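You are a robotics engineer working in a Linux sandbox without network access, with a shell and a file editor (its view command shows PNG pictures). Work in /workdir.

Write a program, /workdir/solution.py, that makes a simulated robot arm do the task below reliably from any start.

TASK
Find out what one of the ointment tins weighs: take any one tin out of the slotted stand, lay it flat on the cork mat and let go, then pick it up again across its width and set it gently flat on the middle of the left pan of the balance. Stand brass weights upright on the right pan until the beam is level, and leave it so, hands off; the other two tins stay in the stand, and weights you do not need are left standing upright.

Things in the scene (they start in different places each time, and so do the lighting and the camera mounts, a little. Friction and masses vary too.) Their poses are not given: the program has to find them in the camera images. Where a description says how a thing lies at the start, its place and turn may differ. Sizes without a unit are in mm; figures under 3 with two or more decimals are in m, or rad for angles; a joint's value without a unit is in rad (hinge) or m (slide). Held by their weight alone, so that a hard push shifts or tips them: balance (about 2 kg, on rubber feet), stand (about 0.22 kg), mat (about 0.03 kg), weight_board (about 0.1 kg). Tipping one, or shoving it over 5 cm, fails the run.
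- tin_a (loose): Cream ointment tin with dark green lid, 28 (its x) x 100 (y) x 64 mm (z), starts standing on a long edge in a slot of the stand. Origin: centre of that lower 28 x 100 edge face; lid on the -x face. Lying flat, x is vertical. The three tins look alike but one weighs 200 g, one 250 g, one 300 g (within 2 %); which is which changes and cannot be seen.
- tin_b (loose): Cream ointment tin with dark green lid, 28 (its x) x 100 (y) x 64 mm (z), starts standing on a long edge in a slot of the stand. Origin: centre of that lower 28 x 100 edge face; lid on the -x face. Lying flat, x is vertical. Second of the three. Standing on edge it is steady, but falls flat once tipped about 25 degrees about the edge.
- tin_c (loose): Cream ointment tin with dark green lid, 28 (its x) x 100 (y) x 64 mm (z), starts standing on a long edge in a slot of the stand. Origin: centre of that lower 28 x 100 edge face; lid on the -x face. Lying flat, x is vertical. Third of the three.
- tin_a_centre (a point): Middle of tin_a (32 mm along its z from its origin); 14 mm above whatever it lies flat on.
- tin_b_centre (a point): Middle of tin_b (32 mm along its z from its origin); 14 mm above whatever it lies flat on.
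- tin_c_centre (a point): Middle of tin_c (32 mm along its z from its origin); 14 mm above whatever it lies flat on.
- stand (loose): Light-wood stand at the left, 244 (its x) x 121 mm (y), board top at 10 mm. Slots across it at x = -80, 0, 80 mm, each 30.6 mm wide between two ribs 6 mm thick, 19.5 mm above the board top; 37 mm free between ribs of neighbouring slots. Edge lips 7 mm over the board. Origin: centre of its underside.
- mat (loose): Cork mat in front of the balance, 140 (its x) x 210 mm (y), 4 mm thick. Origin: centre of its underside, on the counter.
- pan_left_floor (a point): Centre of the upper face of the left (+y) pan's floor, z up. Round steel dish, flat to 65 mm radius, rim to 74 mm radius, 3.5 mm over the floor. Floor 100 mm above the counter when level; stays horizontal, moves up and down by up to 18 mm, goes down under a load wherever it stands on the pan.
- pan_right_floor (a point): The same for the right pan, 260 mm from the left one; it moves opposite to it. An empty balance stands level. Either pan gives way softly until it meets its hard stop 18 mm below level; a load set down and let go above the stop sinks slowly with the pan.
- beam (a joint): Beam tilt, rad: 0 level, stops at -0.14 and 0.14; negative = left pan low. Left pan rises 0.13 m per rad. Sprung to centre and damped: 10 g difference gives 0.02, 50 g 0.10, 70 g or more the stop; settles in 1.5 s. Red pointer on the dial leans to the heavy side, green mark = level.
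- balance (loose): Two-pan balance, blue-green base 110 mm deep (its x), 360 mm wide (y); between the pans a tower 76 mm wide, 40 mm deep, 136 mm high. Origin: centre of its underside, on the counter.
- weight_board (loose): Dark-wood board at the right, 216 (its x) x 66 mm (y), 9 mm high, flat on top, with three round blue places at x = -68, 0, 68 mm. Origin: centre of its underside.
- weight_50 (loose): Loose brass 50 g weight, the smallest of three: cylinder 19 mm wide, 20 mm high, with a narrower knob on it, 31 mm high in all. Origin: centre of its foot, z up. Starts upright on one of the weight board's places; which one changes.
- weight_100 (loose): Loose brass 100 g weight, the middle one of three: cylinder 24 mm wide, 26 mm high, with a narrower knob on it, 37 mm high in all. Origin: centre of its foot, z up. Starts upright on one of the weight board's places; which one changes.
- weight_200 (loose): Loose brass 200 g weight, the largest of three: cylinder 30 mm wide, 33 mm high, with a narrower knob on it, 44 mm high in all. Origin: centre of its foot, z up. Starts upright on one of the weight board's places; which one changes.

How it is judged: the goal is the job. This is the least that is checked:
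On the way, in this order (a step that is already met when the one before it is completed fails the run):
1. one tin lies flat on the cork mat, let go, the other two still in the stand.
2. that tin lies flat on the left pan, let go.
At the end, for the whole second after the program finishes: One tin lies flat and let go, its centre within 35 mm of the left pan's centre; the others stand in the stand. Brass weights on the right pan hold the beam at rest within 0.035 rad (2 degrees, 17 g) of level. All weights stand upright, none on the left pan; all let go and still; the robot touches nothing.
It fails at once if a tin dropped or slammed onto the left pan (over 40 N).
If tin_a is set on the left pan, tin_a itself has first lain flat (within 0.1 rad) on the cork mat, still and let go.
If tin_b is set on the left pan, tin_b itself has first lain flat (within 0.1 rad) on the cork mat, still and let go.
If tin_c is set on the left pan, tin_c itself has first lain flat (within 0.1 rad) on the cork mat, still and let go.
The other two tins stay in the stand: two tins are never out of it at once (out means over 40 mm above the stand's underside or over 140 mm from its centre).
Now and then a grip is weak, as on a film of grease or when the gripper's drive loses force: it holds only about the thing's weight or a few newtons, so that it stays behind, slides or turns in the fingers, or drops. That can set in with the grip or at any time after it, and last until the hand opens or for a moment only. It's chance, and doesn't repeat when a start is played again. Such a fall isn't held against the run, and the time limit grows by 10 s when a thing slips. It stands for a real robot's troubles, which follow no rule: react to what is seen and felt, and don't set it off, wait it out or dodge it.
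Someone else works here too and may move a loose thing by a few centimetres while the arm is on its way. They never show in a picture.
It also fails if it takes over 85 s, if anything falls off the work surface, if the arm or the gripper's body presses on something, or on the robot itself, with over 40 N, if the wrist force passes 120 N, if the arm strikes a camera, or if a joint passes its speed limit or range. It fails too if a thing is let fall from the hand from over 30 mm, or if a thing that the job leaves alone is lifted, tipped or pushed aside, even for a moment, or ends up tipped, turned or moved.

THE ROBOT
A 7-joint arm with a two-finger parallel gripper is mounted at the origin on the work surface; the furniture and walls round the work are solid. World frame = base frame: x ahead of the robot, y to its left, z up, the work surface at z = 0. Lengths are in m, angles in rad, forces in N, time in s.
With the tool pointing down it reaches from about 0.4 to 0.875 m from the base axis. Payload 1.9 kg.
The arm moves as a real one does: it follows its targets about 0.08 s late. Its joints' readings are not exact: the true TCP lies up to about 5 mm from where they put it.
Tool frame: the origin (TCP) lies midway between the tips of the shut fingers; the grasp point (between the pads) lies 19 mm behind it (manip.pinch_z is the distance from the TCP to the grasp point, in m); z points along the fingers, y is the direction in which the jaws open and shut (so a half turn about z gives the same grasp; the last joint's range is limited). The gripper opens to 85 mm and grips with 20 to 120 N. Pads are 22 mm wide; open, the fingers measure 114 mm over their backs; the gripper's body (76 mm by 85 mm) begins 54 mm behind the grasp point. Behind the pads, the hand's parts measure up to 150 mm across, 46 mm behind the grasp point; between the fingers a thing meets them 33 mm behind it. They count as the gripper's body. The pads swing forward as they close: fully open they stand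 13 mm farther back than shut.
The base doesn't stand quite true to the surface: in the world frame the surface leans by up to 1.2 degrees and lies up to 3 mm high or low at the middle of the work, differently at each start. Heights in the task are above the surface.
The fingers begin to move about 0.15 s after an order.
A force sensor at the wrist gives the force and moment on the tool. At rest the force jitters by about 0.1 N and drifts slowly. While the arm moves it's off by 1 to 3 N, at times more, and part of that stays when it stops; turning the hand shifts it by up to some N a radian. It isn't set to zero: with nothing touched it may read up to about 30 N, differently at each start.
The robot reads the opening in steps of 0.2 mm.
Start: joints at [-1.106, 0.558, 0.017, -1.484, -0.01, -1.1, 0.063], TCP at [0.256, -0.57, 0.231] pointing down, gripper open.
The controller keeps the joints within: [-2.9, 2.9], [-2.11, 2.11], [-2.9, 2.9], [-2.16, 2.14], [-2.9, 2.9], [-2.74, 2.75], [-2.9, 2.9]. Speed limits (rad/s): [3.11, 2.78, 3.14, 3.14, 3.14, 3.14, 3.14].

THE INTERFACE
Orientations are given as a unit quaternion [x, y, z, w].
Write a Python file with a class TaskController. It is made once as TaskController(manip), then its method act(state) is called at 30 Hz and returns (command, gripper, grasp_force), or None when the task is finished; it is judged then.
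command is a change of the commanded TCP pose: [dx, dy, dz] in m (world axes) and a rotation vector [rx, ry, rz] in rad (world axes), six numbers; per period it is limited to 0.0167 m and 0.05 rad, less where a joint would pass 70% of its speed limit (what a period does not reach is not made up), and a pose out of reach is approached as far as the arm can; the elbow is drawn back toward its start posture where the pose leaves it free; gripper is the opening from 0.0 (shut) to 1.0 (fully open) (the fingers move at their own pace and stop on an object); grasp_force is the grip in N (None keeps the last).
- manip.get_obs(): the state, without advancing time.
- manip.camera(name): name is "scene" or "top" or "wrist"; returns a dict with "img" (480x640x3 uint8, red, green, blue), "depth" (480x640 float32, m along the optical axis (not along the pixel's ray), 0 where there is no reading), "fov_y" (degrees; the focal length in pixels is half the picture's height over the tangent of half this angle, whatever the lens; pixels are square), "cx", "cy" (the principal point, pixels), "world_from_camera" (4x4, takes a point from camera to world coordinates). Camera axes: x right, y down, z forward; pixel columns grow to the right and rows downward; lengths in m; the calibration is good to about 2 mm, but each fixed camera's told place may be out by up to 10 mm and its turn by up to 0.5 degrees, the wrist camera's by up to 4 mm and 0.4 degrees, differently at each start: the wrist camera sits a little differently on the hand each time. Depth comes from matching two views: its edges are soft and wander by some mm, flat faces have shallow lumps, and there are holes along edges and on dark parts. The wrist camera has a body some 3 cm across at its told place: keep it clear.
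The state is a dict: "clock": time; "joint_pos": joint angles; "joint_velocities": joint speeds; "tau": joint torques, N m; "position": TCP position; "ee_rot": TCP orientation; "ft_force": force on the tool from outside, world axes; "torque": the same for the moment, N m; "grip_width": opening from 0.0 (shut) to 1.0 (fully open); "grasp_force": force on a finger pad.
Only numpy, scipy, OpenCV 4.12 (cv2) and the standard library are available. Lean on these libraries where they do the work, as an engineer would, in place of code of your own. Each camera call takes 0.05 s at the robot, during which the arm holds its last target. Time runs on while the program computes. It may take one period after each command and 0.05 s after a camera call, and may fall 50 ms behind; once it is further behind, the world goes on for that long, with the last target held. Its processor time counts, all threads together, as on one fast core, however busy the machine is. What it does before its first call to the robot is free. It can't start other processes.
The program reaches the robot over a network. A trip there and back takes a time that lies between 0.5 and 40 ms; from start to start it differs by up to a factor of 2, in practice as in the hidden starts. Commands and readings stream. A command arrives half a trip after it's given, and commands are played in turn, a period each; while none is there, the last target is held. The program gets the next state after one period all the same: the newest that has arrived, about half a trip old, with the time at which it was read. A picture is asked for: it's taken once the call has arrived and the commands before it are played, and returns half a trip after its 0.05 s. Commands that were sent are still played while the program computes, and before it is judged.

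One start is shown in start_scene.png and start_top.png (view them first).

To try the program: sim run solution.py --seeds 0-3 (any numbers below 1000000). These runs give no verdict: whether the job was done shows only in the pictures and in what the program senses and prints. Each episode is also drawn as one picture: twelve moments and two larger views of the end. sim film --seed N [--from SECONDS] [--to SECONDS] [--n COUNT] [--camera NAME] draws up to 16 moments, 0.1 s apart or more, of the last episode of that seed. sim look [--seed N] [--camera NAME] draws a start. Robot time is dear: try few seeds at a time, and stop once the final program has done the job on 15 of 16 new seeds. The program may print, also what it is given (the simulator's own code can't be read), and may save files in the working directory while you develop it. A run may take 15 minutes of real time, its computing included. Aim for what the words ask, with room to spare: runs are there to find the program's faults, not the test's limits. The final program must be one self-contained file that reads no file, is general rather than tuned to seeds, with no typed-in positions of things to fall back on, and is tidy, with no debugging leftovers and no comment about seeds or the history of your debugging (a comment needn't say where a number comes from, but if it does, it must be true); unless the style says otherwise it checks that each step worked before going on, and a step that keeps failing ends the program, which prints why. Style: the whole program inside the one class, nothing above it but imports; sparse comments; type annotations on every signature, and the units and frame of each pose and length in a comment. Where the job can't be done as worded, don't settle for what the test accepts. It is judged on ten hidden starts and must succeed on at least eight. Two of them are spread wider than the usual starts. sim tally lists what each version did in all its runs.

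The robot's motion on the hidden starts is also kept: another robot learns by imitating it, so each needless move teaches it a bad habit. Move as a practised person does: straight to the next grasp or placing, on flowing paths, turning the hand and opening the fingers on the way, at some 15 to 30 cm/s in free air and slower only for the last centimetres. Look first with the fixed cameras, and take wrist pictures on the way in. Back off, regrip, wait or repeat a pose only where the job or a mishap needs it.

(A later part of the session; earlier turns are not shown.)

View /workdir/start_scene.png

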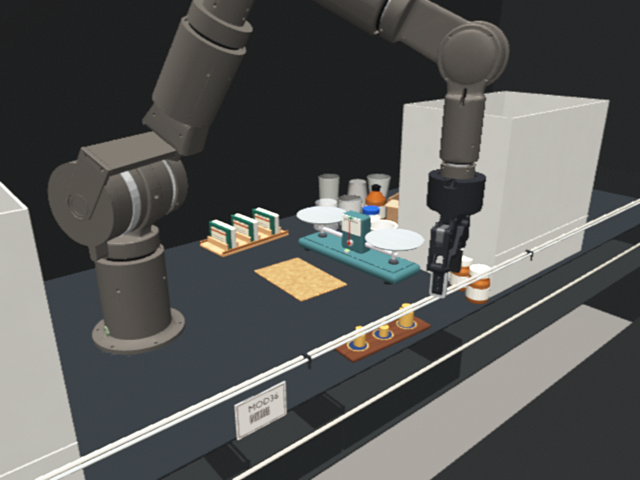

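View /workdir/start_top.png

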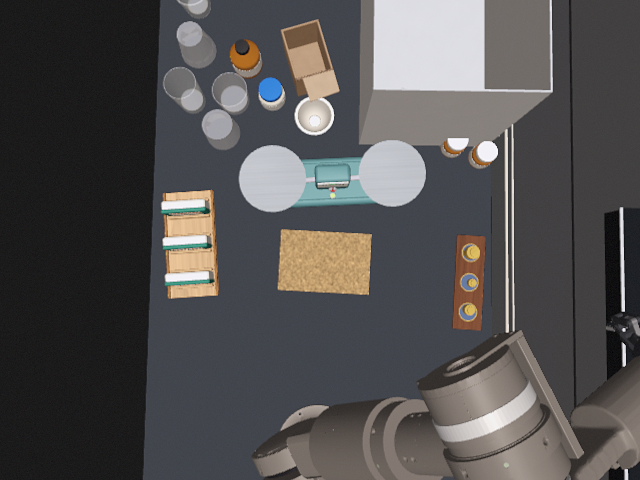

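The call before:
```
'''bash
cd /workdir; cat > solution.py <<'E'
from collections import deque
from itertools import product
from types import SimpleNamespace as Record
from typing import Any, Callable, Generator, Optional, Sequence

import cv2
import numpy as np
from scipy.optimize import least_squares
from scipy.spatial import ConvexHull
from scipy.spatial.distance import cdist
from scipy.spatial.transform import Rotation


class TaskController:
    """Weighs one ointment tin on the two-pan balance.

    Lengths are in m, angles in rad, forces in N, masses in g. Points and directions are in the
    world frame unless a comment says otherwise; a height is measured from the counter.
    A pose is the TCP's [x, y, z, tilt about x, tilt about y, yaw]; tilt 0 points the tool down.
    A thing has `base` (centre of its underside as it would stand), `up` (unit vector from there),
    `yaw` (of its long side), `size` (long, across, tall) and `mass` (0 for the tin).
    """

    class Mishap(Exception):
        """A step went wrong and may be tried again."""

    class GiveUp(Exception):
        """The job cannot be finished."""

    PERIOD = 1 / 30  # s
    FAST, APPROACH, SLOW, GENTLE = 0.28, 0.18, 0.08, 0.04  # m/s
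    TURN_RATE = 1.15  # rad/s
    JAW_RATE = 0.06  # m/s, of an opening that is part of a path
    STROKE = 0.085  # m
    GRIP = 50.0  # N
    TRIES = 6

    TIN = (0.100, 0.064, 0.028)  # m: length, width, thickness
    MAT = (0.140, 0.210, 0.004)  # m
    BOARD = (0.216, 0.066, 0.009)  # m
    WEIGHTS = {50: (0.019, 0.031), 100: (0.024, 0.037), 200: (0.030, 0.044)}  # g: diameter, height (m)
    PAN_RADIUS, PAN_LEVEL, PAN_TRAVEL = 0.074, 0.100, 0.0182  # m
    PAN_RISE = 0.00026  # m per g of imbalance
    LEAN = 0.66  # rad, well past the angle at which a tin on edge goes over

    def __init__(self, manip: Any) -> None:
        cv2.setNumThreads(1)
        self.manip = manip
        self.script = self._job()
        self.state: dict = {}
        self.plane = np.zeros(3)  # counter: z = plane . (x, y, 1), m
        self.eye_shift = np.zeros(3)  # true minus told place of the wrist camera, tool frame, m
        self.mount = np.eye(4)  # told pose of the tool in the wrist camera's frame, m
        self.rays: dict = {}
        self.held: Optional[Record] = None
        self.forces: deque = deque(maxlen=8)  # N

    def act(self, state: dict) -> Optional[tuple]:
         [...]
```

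```text
0.00 #0 eye [-0.8 -1.8  4.2]
0.00 #1 mat [463.4 -54.4   5.4] pans [ 616.8   89.8  104.1  625.7 -170.4  104.9] tin [393.3 286.3   9.1] {50: array([ 389., -297.,   11.]), 100: array([ 521., -329.,   11.]), 200: array([ 455., -313.,   11.])}
0.015116691589355469 0.03525114059448242 2587 12 88.21149400115698
0.00 #1 plan [392.6 286.4  42.2] [-0.2 -1.1 86.1]
0.00 #0 eye [ 2.5 -2.3  2.3]
0.00 #1 mat [427.7  38.5   7.9] pans [ 618.8   83.9  106.1  588.5 -178.5  102.2] tin [424.9 318.3  17.7] {50: array([ 567., -310.,    9.]), 100: array([ 432., -291.,    9.]), 200: array([ 500., -301.,    9.])}
0.004803657531738281 0.01933574676513672 2655 12 84.88824038132066
0.00 #1 plan [424.6 317.8  50.8] [ 0.8 -0.5 84.8]
0.00 #0 eye [ 1.8 -3.   2.8]
0.00 #1 mat [413.   20.4  16.6] pans [ 622.7  102.4  113.4  590.4 -155.1  110.8] tin [396.7 273.8  25.1] {50: array([ 557., -332.,   18.]), 100: array([ 421., -327.,   18.]), 200: array([ 489., -329.,   18.])}
0.004395246505737305 0.022890806198120117 3152 12 88.39307903160724
0.00 #1 plan [396.7 273.4  58.2] [ 0.6 -0.  92.4]
0.00 #0 eye [1.2 1.  3.3]
0.00 #1 mat [423.   71.2   2. ] pans [ 596.7  119.7   95.4  624.9 -139.5   93.9] tin [397.2 278.6   9.2] {50: array([ 565., -247.,    4.]), 100: array([ 434., -286.,    4.]), 200: array([ 500., -266.,    4.])}
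0.011084794998168945 0.01870441436767578 2648 12 91.64288213296595
0.00 #1 plan [397.8 278.4  42.3] [ 0.2  0.9 88.9]
0.00 #0 eye [-3.  -2.5  1. ]
0.00 #1 mat [418.3  66.3  -2.4] pans [ 623.6  126.1   94.9  607.3 -136.2   90.7] tin [392.2 298.3   7.3] {50: array([ 409., -289.,   -3.]), 100: array([ 542., -259.,   -3.]), 200: array([ 476., -274.,   -3.])}
0.0043146610260009766 0.024142742156982422 2760 12 84.62262622206609
0.00 #1 plan [392.2 297.8  40.4] [ 0.9 -0.1 84.5]
0.00 #0 eye [-1.2 -1.8 -0.5]
0.00 #1 mat [404.8 -92.1  -2.4] pans [ 615.3   87.8   90.4  585.6 -168.7   91.8] tin [435.2 301.5   1.6] {50: array([ 536., -319.,    3.]), 100: array([ 469., -310.,    3.]), 200: array([ 401., -302.,    3.])}
0.0043451786041259766 0.02251124382019043 2765 12 86.50419923943778
0.00 #1 plan [435.6 301.7  34.7] [-0.2  0.7 85.9]
0.00 #0 eye [ 1.8 -3.   2.8]
0.00 #1 mat [413.   20.4  16.6] pans [ 622.7  102.4  113.4  590.4 -155.1  110.8] tin [396.7 273.8  25.1] {50: array([ 557., -332.,   18.]), 100: array([ 421., -327.,   18.]), 200: array([ 489., -329.,   18.])}
boardm ms [2.1 2.8 1.7]
    200 [ 493.4 -332.3   10.4] h 8.7 0.0 (0.03, 0.03, 0.044) [-0. -0.  1.]
    100 [ 424.5 -329.4    9.8] h 8.9 0.0 (0.024, 0.024, 0.037) [-0. -0.  1.]
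    50 [ 562.9 -327.3   11.1] h 8.6 0.0 (0.019, 0.019, 0.031) [-0. -0.  1.]
    0
board ms [1.7 4.6 1.5]
    0 [ 589.8 -174.4  -25.6] h -29.4 173.2 (0.1, 0.028, 0.064) [-0.  -0.3  1. ]
    200 [ 494.9 -332.2    9.8] h 8.8 0.0 (0.03, 0.03, 0.044) [-0. -0.  1.]
    100 [ 425.9 -328.6    9.1] h 9.0 0.0 (0.024, 0.024, 0.037) [-0. -0.  1.]
    50 [ 564.1 -327.    10.7] h 8.9 0.0 (0.019, 0.019, 0.031) [-0. -0.  1.]
    0
board2 ms [1.7 2.3 1.6]
    200 [ 493.5 -332.4    9.6] h 8.9 0.0 (0.03, 0.03, 0.044) [-0. -0.  1.]
    100 [ 425.7 -329.2    8.9] h 9.0 0.0 (0.024, 0.024, 0.037) [-0. -0.  1.]
    50 [ 562.9 -327.5   10.8] h 9.2 0.0 (0.019, 0.019, 0.031) [-0. -0.  1.]
    0
rpan ms [1.7 5.3 0.3]
4.30 #5 pan 1 [ 593.7 -152.   103.2] h 100.22
    4
rpan2 ms [1.7 6.4 1. ]
    50 [ 566.1 -325.9   10.5] h 8.9 0.0 (0.019, 0.019, 0.031) [-0. -0.  1.]
5.96 #6 pan 1 [ 595.7 -154.6  103.2] h 100.22
    3
lpan ms [1.7 7.9 0.3]
    0 [547.7 284.3  17.7] h 8.9 93.2 (0.1, 0.028, 0.064) [-0. -0.  1.]
    0 [468.4 274.8  17.2] h 8.8 92.8 (0.1, 0.028, 0.064) [-0. -0.  1.]
9.58 #7 pan 0 [619.2 104.8 105.6] h 100.27
    5
standm ms [1.6 7.1 0.3]
    0 [545.4 286.9  16.5] h 9.2 93.4 (0.1, 0.028, 0.064) [ 0. -0.  1.]
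    0 [467.1 273.5  16.4] h 9.1 93.2 (0.1, 0.028, 0.064) [ 0. -0.  1.]
    0 [387.2 275.8  16.5] h 8.9 93.8 (0.1, 0.028, 0.064) [ 0. -0.  1.]
    0
stand ms [1.7 5.8 1.4]
    0 [386.6 278.7  16.2] h 9.0 92.9 (0.1, 0.028, 0.064) [ 0. -0.  1.]
    0 [465.8 277.4  16. ] h 9.1 94.3 (0.1, 0.028, 0.064) [ 0. -0.  1.]
    0 [544.4 282.1  15.8] h 9.1 92.9 (0.1, 0.028, 0.064) [ 0. -0.  1.]
    0
stand2 ms [1.6 4.3 0.3]
    0 [386.5 276.8  15.9] h 9.1 93.2 (0.1, 0.028, 0.064) [ 0. -0.  1.]
    0 [465.1 276.4  15.6] h 9.1 92.9 (0.1, 0.028, 0.064) [ 0. -0.  1.]
    0
mat ms [1.7 1.5 1.4]
15.43 #11 mat [411.9  23.7   7.9]
    2
mat2 ms [1.6 1.5 0.2]
16.91 #12 mat [413.5  22.5   7.5]
    2
mat3 ms [1.6 4.3 1.7]
    0 [468.4 268.8  15.7] h 8.8 91.6 (0.1, 0.028, 0.064) [-0. -0.  1.]
    0 [388.9 267.9  14.6] h 8.6 92.5 (0.1, 0.028, 0.064) [-0. -0.  1.]
18.57 #13 mat [412.2  18.5   7. ]
    2
```

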